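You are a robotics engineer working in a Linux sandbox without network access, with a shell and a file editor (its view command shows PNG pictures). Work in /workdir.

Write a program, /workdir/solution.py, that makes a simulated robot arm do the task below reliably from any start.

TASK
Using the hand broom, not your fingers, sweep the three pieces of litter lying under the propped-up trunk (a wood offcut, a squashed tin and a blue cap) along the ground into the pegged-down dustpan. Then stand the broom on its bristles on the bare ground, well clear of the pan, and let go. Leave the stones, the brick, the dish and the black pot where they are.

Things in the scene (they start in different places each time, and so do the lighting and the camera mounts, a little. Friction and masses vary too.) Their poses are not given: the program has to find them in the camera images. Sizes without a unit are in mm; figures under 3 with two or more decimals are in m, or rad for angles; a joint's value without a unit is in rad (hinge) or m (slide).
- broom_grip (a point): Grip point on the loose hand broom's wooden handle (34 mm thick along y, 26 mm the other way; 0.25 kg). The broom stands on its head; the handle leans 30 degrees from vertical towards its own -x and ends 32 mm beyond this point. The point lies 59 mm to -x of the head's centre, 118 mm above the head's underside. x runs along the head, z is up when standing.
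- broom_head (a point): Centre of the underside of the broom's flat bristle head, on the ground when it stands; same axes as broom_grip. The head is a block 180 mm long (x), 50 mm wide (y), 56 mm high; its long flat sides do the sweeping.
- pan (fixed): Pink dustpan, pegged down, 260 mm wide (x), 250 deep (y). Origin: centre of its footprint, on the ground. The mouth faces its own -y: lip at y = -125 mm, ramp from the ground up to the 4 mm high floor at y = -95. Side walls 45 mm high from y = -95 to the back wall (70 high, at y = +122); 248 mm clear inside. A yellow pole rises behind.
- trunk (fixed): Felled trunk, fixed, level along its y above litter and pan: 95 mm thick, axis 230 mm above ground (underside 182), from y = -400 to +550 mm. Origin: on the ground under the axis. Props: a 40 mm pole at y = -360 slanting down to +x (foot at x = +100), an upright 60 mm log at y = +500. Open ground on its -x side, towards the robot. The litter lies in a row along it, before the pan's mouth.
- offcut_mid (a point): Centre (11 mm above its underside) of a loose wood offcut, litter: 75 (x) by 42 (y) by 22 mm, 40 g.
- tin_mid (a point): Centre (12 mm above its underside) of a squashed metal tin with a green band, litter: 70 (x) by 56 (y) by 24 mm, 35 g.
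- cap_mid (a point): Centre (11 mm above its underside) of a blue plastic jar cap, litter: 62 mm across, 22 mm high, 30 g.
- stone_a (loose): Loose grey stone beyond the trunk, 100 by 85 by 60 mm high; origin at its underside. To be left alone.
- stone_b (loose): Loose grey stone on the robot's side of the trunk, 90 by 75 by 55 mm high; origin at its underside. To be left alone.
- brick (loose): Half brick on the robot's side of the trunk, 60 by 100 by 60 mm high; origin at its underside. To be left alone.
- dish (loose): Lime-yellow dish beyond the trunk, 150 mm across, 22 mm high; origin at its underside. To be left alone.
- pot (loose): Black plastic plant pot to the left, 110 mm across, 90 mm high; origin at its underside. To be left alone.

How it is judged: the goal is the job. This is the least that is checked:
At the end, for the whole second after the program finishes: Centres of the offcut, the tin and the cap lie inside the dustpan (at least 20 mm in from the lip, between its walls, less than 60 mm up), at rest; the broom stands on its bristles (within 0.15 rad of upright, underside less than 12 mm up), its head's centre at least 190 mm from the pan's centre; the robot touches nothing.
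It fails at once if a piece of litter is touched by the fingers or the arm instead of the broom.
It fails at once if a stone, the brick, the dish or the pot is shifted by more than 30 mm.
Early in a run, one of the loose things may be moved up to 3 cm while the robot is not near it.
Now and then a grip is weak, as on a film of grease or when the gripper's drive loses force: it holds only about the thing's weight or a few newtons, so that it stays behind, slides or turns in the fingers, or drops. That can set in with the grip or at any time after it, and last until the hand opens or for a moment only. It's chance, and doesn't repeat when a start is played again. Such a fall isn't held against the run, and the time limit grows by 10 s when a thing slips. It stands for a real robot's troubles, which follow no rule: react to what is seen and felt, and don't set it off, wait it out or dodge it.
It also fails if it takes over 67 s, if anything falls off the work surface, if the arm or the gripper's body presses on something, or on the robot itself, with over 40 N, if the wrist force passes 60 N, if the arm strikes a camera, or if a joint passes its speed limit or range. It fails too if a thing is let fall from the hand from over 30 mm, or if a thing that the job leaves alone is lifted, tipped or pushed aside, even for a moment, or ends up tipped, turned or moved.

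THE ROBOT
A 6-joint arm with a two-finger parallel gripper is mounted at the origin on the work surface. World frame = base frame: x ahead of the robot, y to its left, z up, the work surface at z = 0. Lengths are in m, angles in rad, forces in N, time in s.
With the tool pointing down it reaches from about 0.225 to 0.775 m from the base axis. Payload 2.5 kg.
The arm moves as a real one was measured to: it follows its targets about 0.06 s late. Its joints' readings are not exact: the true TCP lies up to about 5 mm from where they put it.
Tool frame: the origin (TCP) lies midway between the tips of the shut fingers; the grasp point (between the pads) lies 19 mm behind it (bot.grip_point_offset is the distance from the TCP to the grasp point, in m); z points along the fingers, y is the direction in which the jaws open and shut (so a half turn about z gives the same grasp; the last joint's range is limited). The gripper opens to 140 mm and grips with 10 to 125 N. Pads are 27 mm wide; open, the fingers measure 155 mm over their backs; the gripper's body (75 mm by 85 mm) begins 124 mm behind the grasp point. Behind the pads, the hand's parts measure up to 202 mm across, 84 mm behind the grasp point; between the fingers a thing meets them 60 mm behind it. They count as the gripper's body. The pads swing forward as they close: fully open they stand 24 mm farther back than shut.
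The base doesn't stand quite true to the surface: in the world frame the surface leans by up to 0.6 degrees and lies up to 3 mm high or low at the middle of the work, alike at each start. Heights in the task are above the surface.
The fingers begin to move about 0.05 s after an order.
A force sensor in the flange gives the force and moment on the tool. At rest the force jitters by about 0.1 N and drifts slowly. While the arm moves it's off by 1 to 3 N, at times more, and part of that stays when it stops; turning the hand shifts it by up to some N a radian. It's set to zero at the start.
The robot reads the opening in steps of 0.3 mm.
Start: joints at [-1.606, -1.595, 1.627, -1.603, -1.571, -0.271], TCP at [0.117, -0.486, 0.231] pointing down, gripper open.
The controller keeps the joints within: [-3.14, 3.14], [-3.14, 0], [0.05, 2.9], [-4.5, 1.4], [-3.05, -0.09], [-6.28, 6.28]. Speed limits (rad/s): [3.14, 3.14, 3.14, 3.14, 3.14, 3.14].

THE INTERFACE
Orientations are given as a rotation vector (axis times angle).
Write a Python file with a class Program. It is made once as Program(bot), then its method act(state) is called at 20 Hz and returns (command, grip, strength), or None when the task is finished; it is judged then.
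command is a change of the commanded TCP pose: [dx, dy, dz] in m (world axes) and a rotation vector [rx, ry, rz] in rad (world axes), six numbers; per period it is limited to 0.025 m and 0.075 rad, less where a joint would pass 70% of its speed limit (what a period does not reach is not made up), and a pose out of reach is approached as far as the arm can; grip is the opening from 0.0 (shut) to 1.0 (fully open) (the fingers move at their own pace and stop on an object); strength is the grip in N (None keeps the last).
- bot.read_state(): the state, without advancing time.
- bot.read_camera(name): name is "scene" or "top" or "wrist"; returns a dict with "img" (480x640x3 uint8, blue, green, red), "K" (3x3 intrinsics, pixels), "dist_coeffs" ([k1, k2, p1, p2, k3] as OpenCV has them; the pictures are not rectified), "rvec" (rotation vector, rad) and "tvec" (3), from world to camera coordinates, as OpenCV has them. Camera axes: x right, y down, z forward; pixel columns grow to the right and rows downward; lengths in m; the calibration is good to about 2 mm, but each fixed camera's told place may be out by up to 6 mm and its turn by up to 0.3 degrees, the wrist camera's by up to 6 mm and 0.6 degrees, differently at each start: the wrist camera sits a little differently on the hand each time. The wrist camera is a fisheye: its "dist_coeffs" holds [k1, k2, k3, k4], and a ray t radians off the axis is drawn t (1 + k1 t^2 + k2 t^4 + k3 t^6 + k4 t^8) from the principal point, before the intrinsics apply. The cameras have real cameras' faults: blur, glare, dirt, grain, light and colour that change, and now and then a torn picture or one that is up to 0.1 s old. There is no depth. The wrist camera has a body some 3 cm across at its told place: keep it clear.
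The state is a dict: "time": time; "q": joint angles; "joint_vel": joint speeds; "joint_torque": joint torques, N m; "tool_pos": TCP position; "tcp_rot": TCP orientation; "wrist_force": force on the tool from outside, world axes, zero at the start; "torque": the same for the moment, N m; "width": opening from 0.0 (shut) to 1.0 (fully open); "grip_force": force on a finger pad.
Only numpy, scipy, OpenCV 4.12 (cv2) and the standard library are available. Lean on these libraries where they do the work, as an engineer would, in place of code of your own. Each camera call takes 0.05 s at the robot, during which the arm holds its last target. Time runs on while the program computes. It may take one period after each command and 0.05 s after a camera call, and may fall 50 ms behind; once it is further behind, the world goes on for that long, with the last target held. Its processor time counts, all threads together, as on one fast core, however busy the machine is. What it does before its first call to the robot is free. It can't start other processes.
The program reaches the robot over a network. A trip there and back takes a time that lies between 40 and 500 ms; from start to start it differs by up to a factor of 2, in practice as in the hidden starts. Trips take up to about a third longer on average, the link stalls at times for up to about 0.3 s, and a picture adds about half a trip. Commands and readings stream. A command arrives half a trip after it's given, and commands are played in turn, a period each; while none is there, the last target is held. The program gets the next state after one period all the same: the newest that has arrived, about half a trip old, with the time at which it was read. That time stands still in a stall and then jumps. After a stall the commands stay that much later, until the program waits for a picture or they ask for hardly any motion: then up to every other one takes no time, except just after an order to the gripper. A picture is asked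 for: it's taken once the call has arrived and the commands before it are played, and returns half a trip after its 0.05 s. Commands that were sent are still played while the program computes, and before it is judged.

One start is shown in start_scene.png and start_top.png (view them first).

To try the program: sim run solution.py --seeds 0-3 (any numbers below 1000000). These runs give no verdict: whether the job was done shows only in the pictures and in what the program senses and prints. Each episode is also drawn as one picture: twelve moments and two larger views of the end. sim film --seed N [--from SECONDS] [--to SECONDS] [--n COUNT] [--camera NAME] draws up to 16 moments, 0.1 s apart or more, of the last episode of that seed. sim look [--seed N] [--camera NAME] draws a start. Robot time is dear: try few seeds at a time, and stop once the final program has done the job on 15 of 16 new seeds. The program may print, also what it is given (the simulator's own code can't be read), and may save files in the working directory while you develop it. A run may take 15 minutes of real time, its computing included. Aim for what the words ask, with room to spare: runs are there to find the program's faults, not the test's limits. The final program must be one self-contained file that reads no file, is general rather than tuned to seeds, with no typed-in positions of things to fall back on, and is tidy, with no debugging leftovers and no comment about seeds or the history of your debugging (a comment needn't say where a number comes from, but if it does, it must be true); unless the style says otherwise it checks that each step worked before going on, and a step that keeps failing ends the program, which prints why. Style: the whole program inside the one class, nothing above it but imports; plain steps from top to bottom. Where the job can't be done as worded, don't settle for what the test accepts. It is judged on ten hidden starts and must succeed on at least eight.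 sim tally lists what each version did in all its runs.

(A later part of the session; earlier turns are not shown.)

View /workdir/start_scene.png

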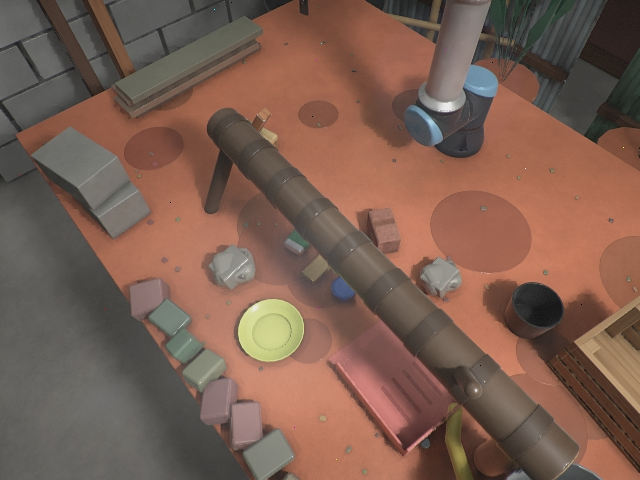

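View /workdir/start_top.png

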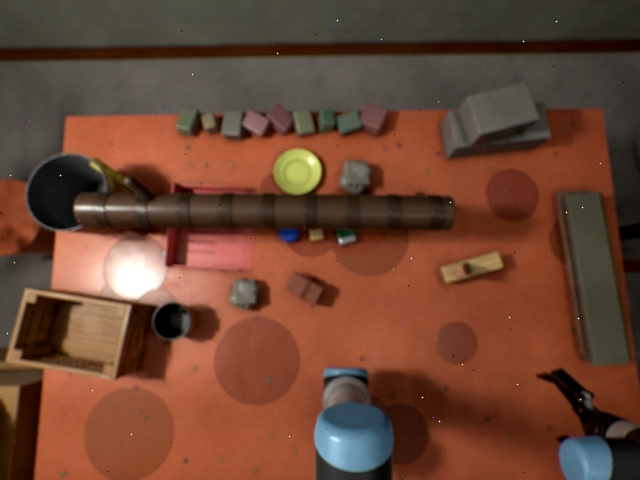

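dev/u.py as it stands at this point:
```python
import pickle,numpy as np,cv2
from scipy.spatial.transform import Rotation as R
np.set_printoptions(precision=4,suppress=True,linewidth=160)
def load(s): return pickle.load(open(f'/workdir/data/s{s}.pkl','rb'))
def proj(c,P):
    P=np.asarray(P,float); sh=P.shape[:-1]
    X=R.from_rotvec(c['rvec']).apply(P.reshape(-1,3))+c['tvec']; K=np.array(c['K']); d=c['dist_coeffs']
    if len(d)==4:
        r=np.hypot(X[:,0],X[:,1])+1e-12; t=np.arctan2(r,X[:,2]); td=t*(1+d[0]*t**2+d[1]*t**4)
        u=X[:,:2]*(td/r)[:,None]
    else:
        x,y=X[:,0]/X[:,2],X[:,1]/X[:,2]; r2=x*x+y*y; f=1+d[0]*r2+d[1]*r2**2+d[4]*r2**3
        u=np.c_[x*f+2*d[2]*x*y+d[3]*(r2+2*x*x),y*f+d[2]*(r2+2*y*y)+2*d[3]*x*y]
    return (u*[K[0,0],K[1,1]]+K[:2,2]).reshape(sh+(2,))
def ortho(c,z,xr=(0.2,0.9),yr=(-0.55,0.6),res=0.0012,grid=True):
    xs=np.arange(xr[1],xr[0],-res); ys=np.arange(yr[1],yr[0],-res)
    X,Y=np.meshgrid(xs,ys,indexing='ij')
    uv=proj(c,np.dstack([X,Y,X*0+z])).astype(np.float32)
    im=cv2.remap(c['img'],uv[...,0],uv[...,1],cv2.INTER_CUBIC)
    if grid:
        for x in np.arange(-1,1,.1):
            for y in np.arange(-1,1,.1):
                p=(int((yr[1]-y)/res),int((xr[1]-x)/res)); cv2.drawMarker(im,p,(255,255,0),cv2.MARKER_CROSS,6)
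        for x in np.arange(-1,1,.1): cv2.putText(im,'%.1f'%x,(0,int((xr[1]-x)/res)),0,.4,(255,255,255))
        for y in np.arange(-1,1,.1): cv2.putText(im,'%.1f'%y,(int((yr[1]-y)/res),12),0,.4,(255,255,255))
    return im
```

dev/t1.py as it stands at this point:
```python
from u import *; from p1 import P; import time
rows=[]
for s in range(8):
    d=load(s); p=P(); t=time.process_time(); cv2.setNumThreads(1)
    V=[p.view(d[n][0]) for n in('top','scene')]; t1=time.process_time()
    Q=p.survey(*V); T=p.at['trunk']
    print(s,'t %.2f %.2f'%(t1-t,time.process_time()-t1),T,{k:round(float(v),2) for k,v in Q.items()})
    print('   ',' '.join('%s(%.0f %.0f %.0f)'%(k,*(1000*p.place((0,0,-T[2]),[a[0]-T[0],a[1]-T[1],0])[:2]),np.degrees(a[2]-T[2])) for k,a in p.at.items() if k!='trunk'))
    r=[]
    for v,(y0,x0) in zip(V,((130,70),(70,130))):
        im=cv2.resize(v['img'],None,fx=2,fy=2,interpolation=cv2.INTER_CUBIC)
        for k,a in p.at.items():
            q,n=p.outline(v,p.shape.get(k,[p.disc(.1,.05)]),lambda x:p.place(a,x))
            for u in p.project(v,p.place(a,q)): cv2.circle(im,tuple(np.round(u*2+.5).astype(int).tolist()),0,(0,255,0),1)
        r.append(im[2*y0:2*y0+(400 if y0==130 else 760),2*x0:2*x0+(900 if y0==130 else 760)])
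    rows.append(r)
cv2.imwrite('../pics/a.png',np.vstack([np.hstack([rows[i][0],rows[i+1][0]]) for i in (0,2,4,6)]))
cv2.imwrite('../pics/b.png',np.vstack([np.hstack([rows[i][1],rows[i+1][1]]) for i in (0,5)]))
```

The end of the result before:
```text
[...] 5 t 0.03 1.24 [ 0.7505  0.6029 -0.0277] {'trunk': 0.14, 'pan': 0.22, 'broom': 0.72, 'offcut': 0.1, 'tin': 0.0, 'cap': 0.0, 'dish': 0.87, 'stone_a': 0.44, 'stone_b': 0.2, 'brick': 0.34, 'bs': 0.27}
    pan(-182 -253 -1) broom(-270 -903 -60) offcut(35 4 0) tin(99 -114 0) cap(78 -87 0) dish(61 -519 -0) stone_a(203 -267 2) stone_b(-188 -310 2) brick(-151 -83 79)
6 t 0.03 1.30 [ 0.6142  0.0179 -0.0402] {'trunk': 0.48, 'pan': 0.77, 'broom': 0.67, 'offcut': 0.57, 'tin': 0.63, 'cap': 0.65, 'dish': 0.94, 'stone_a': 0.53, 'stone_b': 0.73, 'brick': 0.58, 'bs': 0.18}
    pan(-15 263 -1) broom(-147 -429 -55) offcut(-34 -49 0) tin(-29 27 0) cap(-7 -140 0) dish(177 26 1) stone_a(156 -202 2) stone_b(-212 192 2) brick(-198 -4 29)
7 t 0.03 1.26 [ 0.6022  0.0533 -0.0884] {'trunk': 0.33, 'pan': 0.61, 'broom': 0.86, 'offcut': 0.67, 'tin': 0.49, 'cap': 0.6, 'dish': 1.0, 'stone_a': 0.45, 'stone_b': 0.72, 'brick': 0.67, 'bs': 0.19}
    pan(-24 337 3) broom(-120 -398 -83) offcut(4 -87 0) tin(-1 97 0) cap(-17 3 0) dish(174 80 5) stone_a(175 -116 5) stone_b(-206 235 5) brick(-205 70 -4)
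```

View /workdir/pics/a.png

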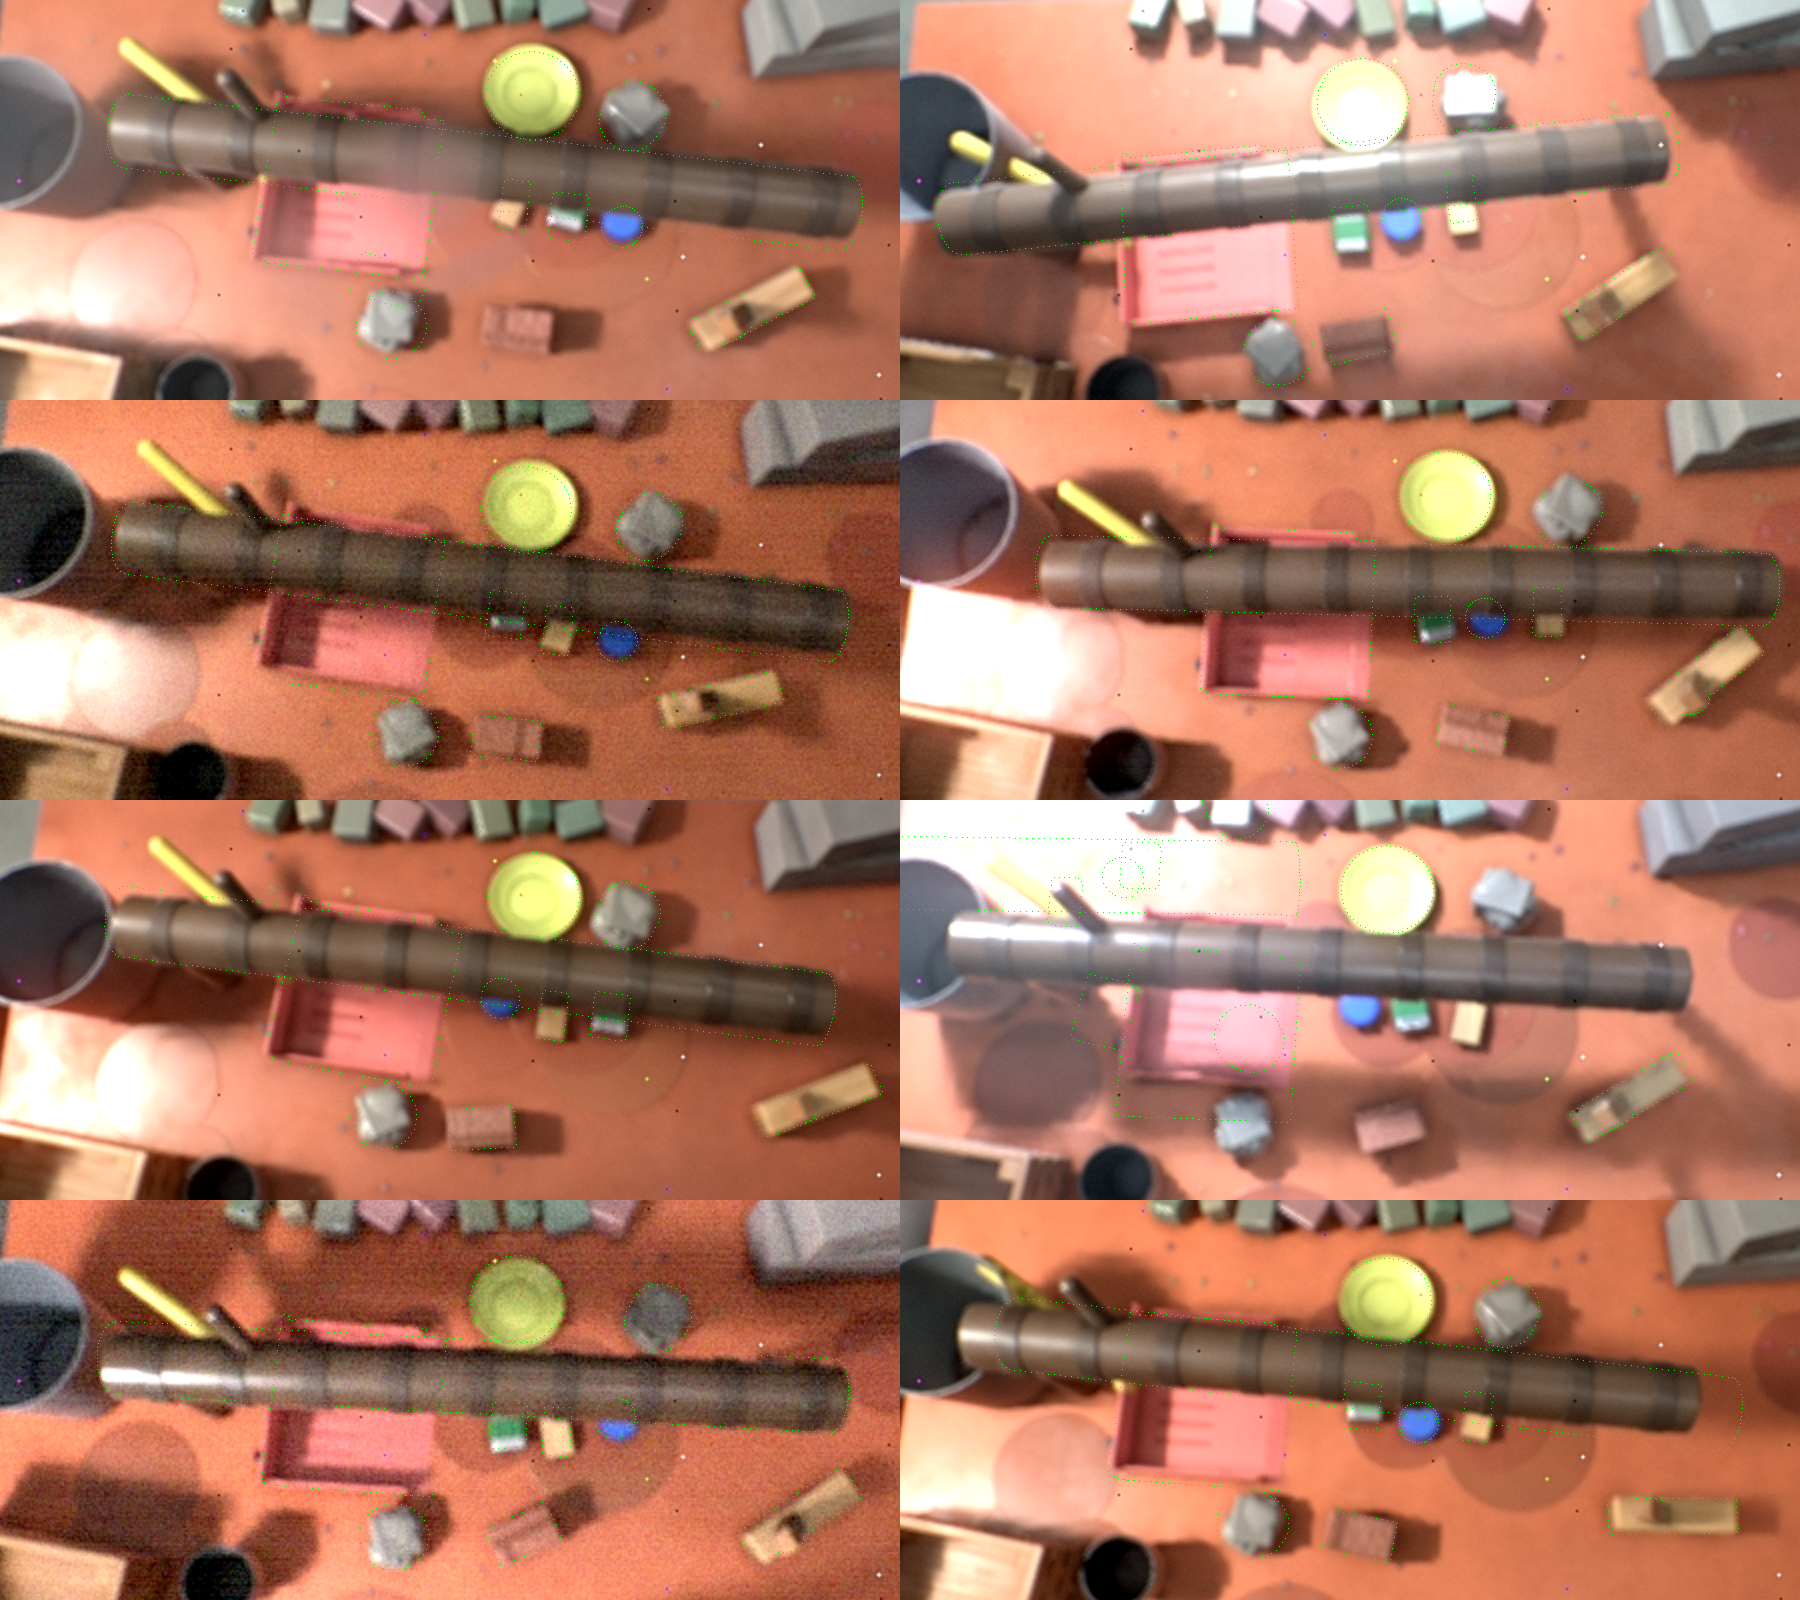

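```bash
cd /workdir/dev; cat p1.py > e1.py; cat >> e1.py <<'E'
import pickle
class Program(P):
    def __init__(s,bot):
        P.__init__(s); s.bot=bot; s.g=s.job(); s.grip=1.; s.strength=60; s.log=[]; s.pics=[]; s.tag=''
    def act(s,st):
        s.state=st; s.log.append((s.tag,st,getattr(s,'hand',None)))
        c=next(s.g,None)
        if c is None:
            pickle.dump((s.log,s.pics,s.at),open('/workdir/data/last.pkl','wb')); return None
        return c,s.grip,s.strength
    def rot(s,h): return Rotation.from_euler('ZY',[h[3],np.pi-h[4]])
    def step(s,h):
        c=np.r_[h[:3]-s.hand[:3],(s.rot(h)*s.rot(s.hand).inv()).as_rotvec()]; s.hand=h; return c
    def move(s,h,v=.25,w=1.):
        a=s.hand; d=np.array(h)-a
        n=int(np.ceil(max(np.linalg.norm(d[:3])/v,np.linalg.norm(d[3:])/w)/.05))+5
        u=np.minimum(np.minimum(np.arange(1,n+1),np.arange(n,0,-1)),6); u=np.cumsum(u)/u.sum()
        for k in u: yield s.step(a+k*d)
    def wait(s,t):
        for i in range(int(t/.05)): yield np.zeros(6)
    def pic(s,*names):
        for n in names:
            c=s.bot.read_camera(n); s.pics.append((s.tag,n,c,s.hand,s.bot.read_state()))
        return c
    def over(s,b,z=0,back=0,t=np.radians(40)):
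        ax=np.array([np.sin(t),0,-np.cos(t)])
        g=np.array([-.059,0,.118])+.008*np.array([.5,0,-.866])+ax*(.019-back)+[0,0,z]
        return np.r_[s.place(b,g),b[2],t]
    def job(s):
        Rm=Rotation.from_rotvec(s.state['tcp_rot']).as_matrix()
        s.hand=np.r_[s.state['tool_pos'],np.arctan2(-Rm[1,0],-Rm[0,0]),0]
        s.tag='start'
        V=[s.view(s.pic(n)) for n in('top','scene')]; print(s.survey(*V)); b=s.at['broom']; T=s.at['trunk']; pan=s.at['pan']
        s.grip=.5; s.tag='pre'
        yield from s.move(s.over(b,back=.1),.3,1.3); yield from s.wait(.2); s.pic('wrist','top','scene')
        s.tag='in'
        yield from s.move(s.over(b),.12); yield from s.wait(.2); s.pic('wrist')
        s.tag='close'; s.grip=0; yield from s.wait(1.2); s.pic('wrist')
        s.tag='lift'; yield from s.move(s.over(b,.008),.05); yield from s.wait(.5); s.pic('wrist')
        L=lambda x,y:np.r_[s.place(T,[x,y,0])[:2],T[2]]
        s.tag='turn'; yield from s.move(s.over(L(-.15,-.25),.008),.15,.8); s.pic('wrist')
        s.tag='enter'; yield from s.move(s.over(L(-.022,-.24),.008),.15,.8); yield from s.wait(.4); s.pic('wrist','top','scene')
        s.tag='touch'; f0=s.state['wrist_force'][2]
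        for i in range(70):
            yield s.step(s.hand-[0,0,.00025,0,0])
            if s.state['wrist_force'][2]-f0>4: break
        yield from s.wait(.6); z=s.hand[2]-s.over(b)[2]+.008; print('z',z)
        s.tag='up';yield from s.move(s.over(L(-.022,-.24),z),.05)
        for y in np.linspace(-.24,.17,6)[1:]:
            s.tag='sweep'; yield from s.move(s.over(L(-.022,y),z),.1); s.pic('wrist')
        s.pic('scene','top')
        s.tag='back'; yield from s.move(s.over(L(-.022,0),z),.15); yield from s.wait(.2); s.pic('wrist','scene','top')
        yield from s.move(s.over(L(-.022,-.24),z),.15)
        s.tag='down'; yield from s.move(s.over(L(-.022,-.24),z-.0065),.03)
        s.tag='open'; s.grip=.5; yield from s.wait(.8)
        s.tag='away'; yield from s.move(s.over(L(-.022,-.24),0,.1),.15); yield from s.wait(.2); s.pic('wrist','scene','top')
E
cd ..; sim run dev/e1.py --seeds 3; cp data/last.pkl data/e1_3.pkl; ls -t pics | head -3
```

```text
seed 3: ran (35.09 s, 1.01 s of it while the program computed)
  peaks (forces smoothed over 0.04 s; joint_speed as a share of its limit): {'wrist_N': 19.5, 'joint_speed': 0.7}
  printed:
    {'trunk': np.float32(0.44381586), 'pan': np.float32(0.7128182), 'broom': np.float32(0.8716327), 'offcut': np.float32(0.6066177), 'tin': np.float32(0.4186987), 'cap': np.float32(0.6381156), 'dish': np.float32(0.870229), 'stone_a': np.float32(0.43930393), 'stone_b': np.float32(0.7002962), 'brick': np.float32(0.65127575), 'bs': np.float32(0.18440703)}
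    z 0.0034999999999999823
seed 3 drawn, picture: /workdir/pics/film_9_3.png
1 run
film_9_3.png
b.png
a.png
```

View /workdir/pics/film_9_3.png

```bash
cd /workdir/dev; cat > show.py <<'E'
from u import *; import sys
log,pics,at=pickle.load(open(sys.argv[1],'rb'))
W=[(t,c) for t,n,c,h,s in pics if n=='wrist']
ims=[]
for t,c in W:
    im=cv2.resize(c['img'][100:400,170:490],None,fx=1.5,fy=1.5,interpolation=cv2.INTER_CUBIC); cv2.putText(im,t,(5,20),0,.7,(0,255,0),2); ims.append(im)
ims=ims[:16]
while len(ims)%4: ims.append(ims[0]*0)
cv2.imwrite('../pics/a.png',np.vstack([np.hstack(ims[i:i+4]) for i in range(0,len(ims),4)]))
last=None
for i,(t,s,h) in enumerate(log):
    if h is None: continue
    if t!=last or i%8==0 or (t in('close','touch') and i%2==0):
        print('%-6s %.2f'%(t,s['time']),np.round(1000*(s['tool_pos']-h[:3]),1),'z %.1f'%(1000*s['tool_pos'][2]),np.round(s['wrist_force'],1),np.round(s['torque'],2),'w %.1f gf %.1f'%(140*s['width'],s['grip_force']),np.round(s['q'],2) if t!=last else '')
    last=t
E
python3 show.py ../data/e1_3.pkl
```

View /workdir/pics/a.png

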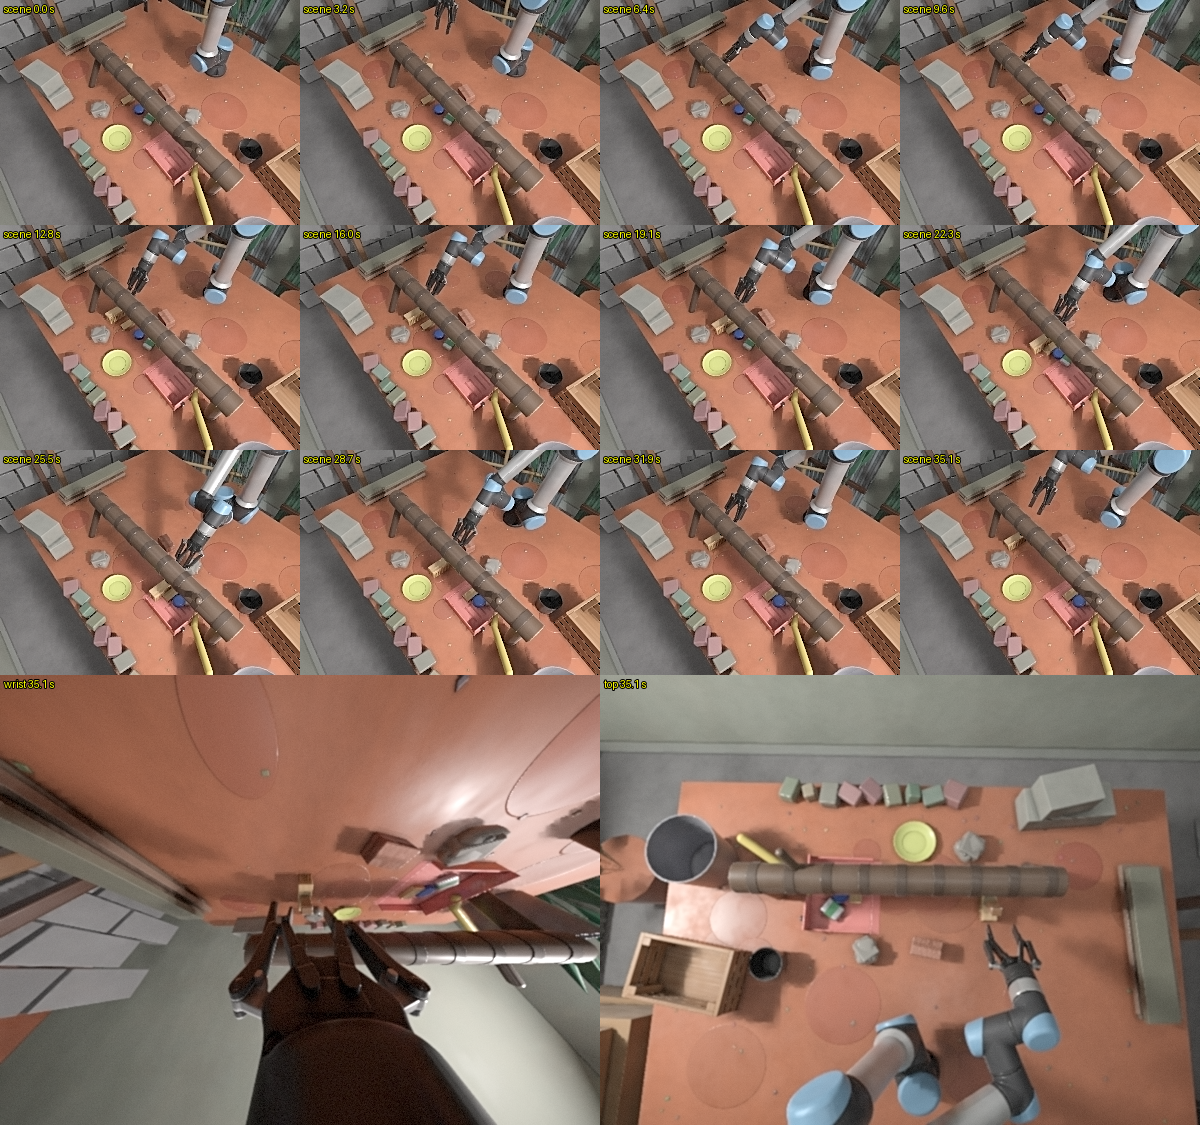

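```text
pre    1.60 [-1.2 -0.7  0.2] z 231.2 [-0.1 -0.2 -0. ] [-0.    0.   -0.01] w 140.0 gf 0.0 [-1.61 -1.59  1.63 -1.6  -1.57 -0.27]
pre    1.96 [-31.8 -18.8   6. ] z 229.9 [ 0.6 -2.7 -1.8] [-0.06  0.08  0.02] w 105.2 gf 0.0 
pre    2.32 [-46.3 -27.5   8.7] z 222.1 [ 1.7 -2.1 -1.4] [-0.23  0.01  0.01] w 69.9 gf 0.0 
pre    2.75 [-41.7 -24.8   7.8] z 210.6 [ 1.2 -2.2 -0.5] [-0.41  0.29  0.01] w 69.9 gf 0.0 
pre    3.12 [-45.2 -26.9   8.5] z 200.7 [-2.7 -1.7 -1.5] [-0.33  0.65 -0.  ] w 69.9 gf 0.0 
pre    3.56 [-40.6 -24.3   7.6] z 189.3 [-1.8 -1.8 -0.1] [ 0.09  0.94 -0.02] w 69.9 gf 0.0 
pre    3.96 [-29.5 -17.5   5.1] z 178.4 [-1.4 -3.1  0.4] [ 0.64  0.95 -0.02] w 69.9 gf 0.0 
in     5.30 [-0.9  0.2  0.8] z 173.2 [-3.  -2.9 -0.1] [ 0.92  0.8  -0.02] w 69.9 gf 0.0 [-0.86 -1.88  2.4  -2.79 -1.61  3.18]
in     5.40 [-2.9  2.7  4.5] z 173.2 [-2.8 -2.9  0.1] [ 0.92  0.8  -0.04] w 69.9 gf 0.0 
in     5.80 [-13.   16.   24.9] z 159.7 [-1.7 -2.7 -0.6] [ 0.92  0.77 -0.02] w 69.9 gf 0.0 
in     6.20 [-11.9  14.5  22.4] z 123.4 [-2.1 -4.  -0.1] [ 0.92  0.77 -0.02] w 69.9 gf 0.0 
close  6.99 [-0.6 -0.3  0. ] z 96.6 [-1.6 -2.1  0.4] [ 0.95  0.79 -0.02] w 69.9 gf 0.0 [-0.87 -1.54  2.38 -3.11 -1.6   3.18]
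close  7.06 [-0.6 -0.3  0. ] z 96.6 [-1.6 -1.9  0.6] [ 0.95  0.77 -0.02] w 69.9 gf 0.0 
close  7.17 [-0.6 -0.3  0. ] z 96.6 [-2.  -2.   0.4] [ 0.95  0.77 -0.01] w 69.9 gf 0.0 
close  7.31 [-0.4 -0.3  0.2] z 96.7 [-0.9 -1.2  1. ] [1.04 0.42 0.27] w 41.4 gf 0.4 
close  7.41 [-0.5 -0.6  0.4] z 96.9 [-2.7 -2.2  1. ] [ 0.39  0.66 -0.19] w 32.6 gf 58.3 
close  7.51 [-0.5 -0.5  0.4] z 96.9 [-2.9 -2.6  0.8] [ 0.38  0.65 -0.18] w 32.6 gf 58.3 
close  7.58 [-0.5 -0.6  0.4] z 96.9 [-2.7 -2.7  1.1] [ 0.39  0.66 -0.19] w 32.6 gf 58.3 
close  7.70 [-0.5 -0.6  0.4] z 96.9 [-2.9 -2.6  1.2] [ 0.38  0.66 -0.19] w 32.6 gf 58.3 
close  7.80 [-0.5 -0.6  0.4] z 96.9 [-2.7 -2.8  1. ] [ 0.38  0.66 -0.19] w 32.6 gf 58.3 
close  7.90 [-0.5 -0.6  0.4] z 96.9 [-3.  -2.4  1.2] [ 0.38  0.66 -0.2 ] w 32.6 gf 58.3 
close  7.98 [-0.5 -0.6  0.4] z 96.9 [-3.  -2.6  1. ] [ 0.38  0.67 -0.22] w 32.6 gf 58.3 
close  8.10 [-0.5 -0.6  0.4] z 96.9 [-2.6 -2.5  1. ] [ 0.37  0.67 -0.21] w 32.6 gf 58.3 
lift   8.53 [-0.5 -0.6  0. ] z 96.9 [-2.7 -2.6  1.2] [ 0.36  0.67 -0.21] w 32.6 gf 58.3 [-0.87 -1.54  2.38 -3.11 -1.6   3.18]
lift   8.57 [-0.5 -0.6 -0.6] z 96.9 [-2.8 -2.8  1.2] [ 0.37  0.68 -0.21] w 32.6 gf 58.3 
lift   8.97 [-0.8 -0.1 -5. ] z 99.5 [-0.4 -2.5 -3.4] [ 1.53  1.26 -0.02] w 32.6 gf 58.4 
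lift   9.39 [-0.8 -0.1 -0.5] z 104.0 [-2.4 -2.5 -3.6] [ 1.49  1.24 -0.03] w 32.6 gf 58.4 
turn   9.86 [-0.3 -0.9 -0.5] z 104.0 [-2.7 -2.4 -3.3] [ 1.5   1.24 -0.03] w 32.6 gf 58.5 [-0.87 -1.56  2.37 -3.08 -1.6   3.18]
turn   10.13 [ 11.  -18.9  -0.5] z 104.0 [-1.5 -3.1 -2.7] [ 1.41  1.19 -0.02] w 32.6 gf 58.4 
turn   10.56 [ 13.7 -23.7  -0.6] z 103.9 [-1.6 -1.7 -3.1] [ 1.08  1.63 -0.  ] w 32.6 gf 58.5 
turn   10.94 [ 15.  -26.1  -0.5] z 104.0 [-0.8 -2.9 -3.6] [ 0.54  1.88 -0.02] w 32.6 gf 58.5 
enter  11.61 [-2.  -0.4 -0.2] z 104.3 [-0.6 -2.5 -3.4] [-0.05  1.98 -0.01] w 32.6 gf 58.5 [-1.41 -1.96  2.5  -2.25 -0.89  1.78]
enter  11.73 [-7.9 -0.7 -0.3] z 104.2 [-0.7 -2.6 -3.6] [-0.07  1.99 -0.01] w 32.6 gf 58.5 
enter  12.15 [-36.7  -3.1  -0.2] z 104.3 [-1.5 -3.  -3. ] [-0.08  2.1  -0.03] w 32.6 gf 58.5 
enter  12.55 [-36.1  -2.9  -0.3] z 104.2 [-1.  -2.7 -2.9] [-0.07  1.98 -0.01] w 32.6 gf 58.5 
enter  12.95 [-2.4 -0.3 -0.4] z 104.1 [ 1.4 -2.3 -3.8] [-0.07  1.86 -0.02] w 32.6 gf 58.5 
touch  14.28 [-0.8 -0.2 -0.1] z 104.1 [-0.9 -2.2 -3.8] [-0.07  1.98 -0.01] w 32.6 gf 58.5 [-1.02 -1.62  2.34 -2.71 -0.99  2.25]
touch  14.32 [-0.8 -0.2  0.1] z 104.1 [-1.  -2.3 -3.8] [-0.06  1.97 -0.01] w 32.6 gf 58.5 
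touch  14.42 [-0.8 -0.2  0.6] z 104.1 [-1.  -2.4 -3.4] [-0.07  1.98 -0.02] w 32.6 gf 58.5 
touch  14.53 [-0.8 -0.3  0.8] z 103.8 [-0.9 -1.6 -3.9] [-0.07  1.98 -0.02] w 32.6 gf 58.5 
touch  14.62 [-0.8 -0.2  0.9] z 103.4 [-1.5 -2.2 -3.8] [-0.07  1.99 -0.  ] w 32.6 gf 58.5 
touch  14.72 [-0.8 -0.2  0.9] z 102.9 [-2.  -1.8 -3.5] [-0.06  1.99  0.  ] w 32.6 gf 58.5 
touch  14.82 [-0.8 -0.2  0.9] z 102.5 [-1.7 -2.4 -3.6] [-0.07  1.98 -0.01] w 32.6 gf 58.5 
touch  14.93 [-0.8 -0.2  1. ] z 102.0 [-1.5 -2.5 -3.4] [-0.06  1.98 -0.01] w 32.6 gf 58.5 
touch  14.93 [-0.8 -0.2  1.4] z 101.9 [-1.5 -2.4 -3.3] [-0.07  1.98 -0.  ] w 32.6 gf 58.5 
touch  14.93 [-0.8 -0.2  1.9] z 101.9 [-1.5 -2.4 -3.3] [-0.07  1.98 -0.  ] w 32.6 gf 58.5 
touch  15.22 [-0.8 -0.2  1.4] z 100.9 [-1.1 -2.9 -3.2] [-0.09  2.   -0.02] w 32.6 gf 58.5 
touch  15.31 [-0.8 -0.2  1.8] z 100.8 [-1.3 -2.7 -3.2] [-0.08  1.96 -0.02] w 32.6 gf 58.5 
touch  15.43 [-0.8 -0.2  1.8] z 100.3 [-0.6 -2.8 -3.1] [-0.09  1.97 -0.01] w 32.6 gf 58.5 
touch  15.50 [-0.8 -0.2  1.9] z 99.9 [-0.2 -2.7 -3.4] [-0.08  1.97 -0.01] w 32.6 gf 58.5 
touch  15.62 [-0.8 -0.2  1.8] z 99.3 [-0.4 -2.6 -2.8] [-0.08  1.98 -0.02] w 32.6 gf 58.5 
touch  15.71 [-0.8 -0.2  1.9] z 98.9 [ 0.5 -2.9 -3.1] [-0.08  1.95 -0.01] w 32.6 gf 58.5 
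touch  15.78 [-0.8 -0.2  2. ] z 98.5 [ 0.8 -2.7 -2.9] [-0.07  1.95 -0.01] w 32.6 gf 58.5 
touch  15.90 [-0.8 -0.2  1.9] z 97.9 [-0.5 -2.9 -2.7] [-0.07  1.96 -0.02] w 32.6 gf 58.5 
touch  16.02 [-0.8 -0.2  1.8] z 97.3 [-0.4 -3.4 -3. ] [-0.08  1.96 -0.01] w 32.6 gf 58.5 
touch  16.09 [-0.8 -0.2  2. ] z 97.0 [-0.5 -3.1 -3.5] [-0.08  1.96 -0.02] w 32.6 gf 58.5 
touch  16.23 [-0.8 -0.2  1.8] z 96.3 [-0.5 -3.1 -2.5] [-0.08  1.97 -0.01] w 32.6 gf 58.5 
touch  16.32 [-0.8 -0.2  1.8] z 95.8 [-0.7 -2.9 -2.6] [-0.09  1.98 -0.01] w 32.6 gf 58.5 
touch  16.40 [-0.8 -0.2  1.9] z 95.4 [-0.9 -3.3 -2.4] [-0.08  1.97 -0.02] w 32.6 gf 58.5 
touch  16.52 [-0.8 -0.2  1.8] z 94.8 [-1.  -2.8 -2.7] [-0.07  1.97 -0.02] w 32.6 gf 58.5 
touch  16.61 [-0.8 -0.2  1.9] z 94.4 [-0.8 -2.3 -3. ] [-0.06  1.96 -0.02] w 32.6 gf 58.5 
touch  16.73 [-0.6 -0.3  2.1] z 94.2 [-2.3 -1.9  2.4] [0.2  1.4  0.17] w 32.6 gf 58.9 
touch  16.82 [-0.4 -0.4  2. ] z 94.0 [-3.7 -1.2  5.9] [0.39 0.98 0.29] w 32.6 gf 59.1 
touch  16.91 [-0.2 -0.5  2. ] z 94.0 [-4.6  0.   9.7] [0.51 0.63 0.37] w 32.6 gf 59.3 
touch  17.02 [ 0.  -0.6  1.8] z 93.9 [-5.3  0.3 14.3] [0.63 0.12 0.5 ] w 32.6 gf 59.6 
touch  17.07 [ 0.1 -0.7  1.8] z 93.8 [-6.   0.7 16.5] [ 0.67 -0.11  0.54] w 32.6 gf 59.7 
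touch  17.23 [ 0.3 -0.8  1.7] z 93.8 [-6.3  1.1 18.5] [ 0.72 -0.31  0.57] w 32.6 gf 59.9 
up     17.32 [ 0.3 -0.8  1.4] z 93.8 [-5.8  0.9 18.3] [ 0.72 -0.31  0.55] w 32.6 gf 59.9 [-1.02 -1.59  2.36 -2.75 -0.99  2.25]
up     17.57 [ 0.  -0.7 -5.2] z 93.9 [-3.9 -0.2 10.8] [0.29 0.44 0.24] w 32.6 gf 59.4 
sweep  17.77 [-0.8 -1.  -3.3] z 96.7 [ 0.2 -2.  -3.5] [-0.07  1.96 -0.01] w 32.6 gf 58.5 [-1.02 -1.6   2.35 -2.73 -0.99  2.25]
sweep  18.02 [ -0.8 -16.   -0.3] z 99.7 [-0.6 -3.6 -3. ] [-0.14  1.96 -0.06] w 32.6 gf 58.5 
sweep  18.41 [ -0.9 -26.6  -0.4] z 99.6 [-1.  -3.3 -3.3] [-0.1   1.96 -0.01] w 32.6 gf 58.5 
sweep  18.80 [ -0.8 -16.1  -0.4] z 99.7 [ 0.  -2.6 -3.4] [-0.14  1.97 -0.07] w 32.6 gf 58.5 
sweep  19.61 [ -0.9 -22.7  -0.4] z 99.6 [-0.6 -3.5 -3.1] [-0.27  1.98 -0.18] w 32.6 gf 58.6 
sweep  20.01 [ -0.9 -25.8  -0.4] z 99.6 [-1.1 -2.5 -2.8] [-0.19  1.99 -0.1 ] w 32.6 gf 58.5 
sweep  20.74 [-0.8 -2.6 -0.4] z 99.6 [-0.6 -3.  -3.1] [-0.08  1.94 -0.02] w 32.6 gf 58.5 
sweep  21.16 [ -0.9 -27.7  -0.4] z 99.6 [ 0.1 -3.9 -3. ] [-0.28  1.95 -0.17] w 32.6 gf 58.6 
sweep  21.57 [ -0.9 -25.9  -0.4] z 99.6 [-1.6 -2.7 -2.8] [-0.21  1.93 -0.13] w 32.6 gf 58.6 
sweep  22.32 [-0.9 -8.3 -0.4] z 99.6 [-0.2 -2.3 -3.3] [-0.07  1.95 -0.01] w 32.6 gf 58.5 
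sweep  22.73 [ -0.9 -27.6  -0.5] z 99.5 [ 0.3 -2.6 -2.2] [-0.19  1.96 -0.11] w 32.6 gf 58.6 
sweep  23.12 [ -0.9 -24.3  -0.5] z 99.6 [-0.8 -3.4 -3.6] [-0.45  1.97 -0.29] w 32.6 gf 58.7 
sweep  23.88 [ -0.9 -16.5  -0.5] z 99.5 [-0.5 -2.9 -2.8] [-0.27  1.94 -0.18] w 32.6 gf 58.7 
sweep  24.30 [ -0.9 -26.3  -0.5] z 99.6 [-0.9  0.5 -3.1] [0.3  1.95 0.3 ] w 32.6 gf 58.6 
sweep  24.69 [ -0.9 -17.9  -0.5] z 99.5 [ 0.2 -4.  -2.1] [-0.17  1.92 -0.07] w 32.6 gf 58.7 
back   25.77 [-0.9  0.9 -0.5] z 99.5 [-0.4 -1.7 -2.9] [-0.06  1.96 -0.01] w 32.6 gf 58.6 [ 0.12 -1.62  2.44 -3.09 -1.64  3.23]
back   26.15 [-0.8 32.6 -0.5] z 99.5 [ 0.9  0.4 -3.1] [0.15 1.94 0.14] w 32.6 gf 58.6 
back   26.55 [-0.8 38.5 -0.5] z 99.5 [-0.3 -6.1 -2.6] [-0.59  1.96 -0.46] w 32.6 gf 58.7 
back   26.94 [-0.7 42.5 -0.5] z 99.5 [ 0.4 -1.6 -4. ] [-0.08  1.96 -0.02] w 32.6 gf 58.6 
back   27.34 [-0.8  3.4 -0.4] z 99.6 [-1.2 -3.  -3.3] [-0.18  1.97 -0.1 ] w 32.6 gf 58.6 
back   28.77 [-0.8 32.4 -0.4] z 99.6 [-0.1 -1.4 -2.1] [0.02 1.96 0.05] w 32.6 gf 58.6 
back   29.17 [-0.7 38.1 -0.5] z 99.5 [ 0.3 -1.7 -3.3] [-0.03  1.96  0.01] w 32.6 gf 58.7 
back   29.54 [-0.7 42.  -0.4] z 99.6 [-1.3 -4.8 -3. ] [-0.33  1.94 -0.23] w 32.6 gf 58.7 
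back   29.98 [-0.7 39.4 -0.4] z 99.6 [-0.7 -2.6 -2.3] [-0.07  1.96 -0.01] w 32.6 gf 58.6 
down   30.27 [-0.7 17.4 -0.1] z 99.7 [-1.7 -4.  -3. ] [-0.15  1.95 -0.08] w 32.6 gf 58.6 [-0.99 -1.63  2.38 -2.74 -1.    2.28]
down   30.38 [-0.8  6.5  0.9] z 99.6 [ 0.1 -3.4 -2.8] [-0.16  1.96 -0.09] w 32.6 gf 58.6 
open   30.77 [-0.8 -0.3  2.9] z 96.4 [-0.7 -2.8 -2.3] [-0.07  1.97 -0.01] w 32.6 gf 58.6 [-1.02 -1.6   2.35 -2.73 -0.99  2.25]
open   31.17 [-0.6 -0.3  0. ] z 93.6 [-0.2 -2.7 -0. ] [-0.04  1.23 -0.01] w 68.5 gf 0.0 
away   31.54 [ 0.2 -0.3 -0.9] z 93.6 [ 0.1 -2.5 -0.2] [-0.05  1.23 -0.01] w 69.9 gf 0.0 [-1.02 -1.6   2.36 -2.75 -0.99  2.25]
away   31.97 [ 21.8  -0.3 -28. ] z 102.5 [ 0.6 -2.7 -1.5] [-0.06  1.23 -0.01] w 69.9 gf 0.0 
away   32.32 [ 23.   -0.4 -29.1] z 141.2 [ 0.7 -2.8 -0.8] [-0.05  1.23 -0.01] w 69.9 gf 0.0
```

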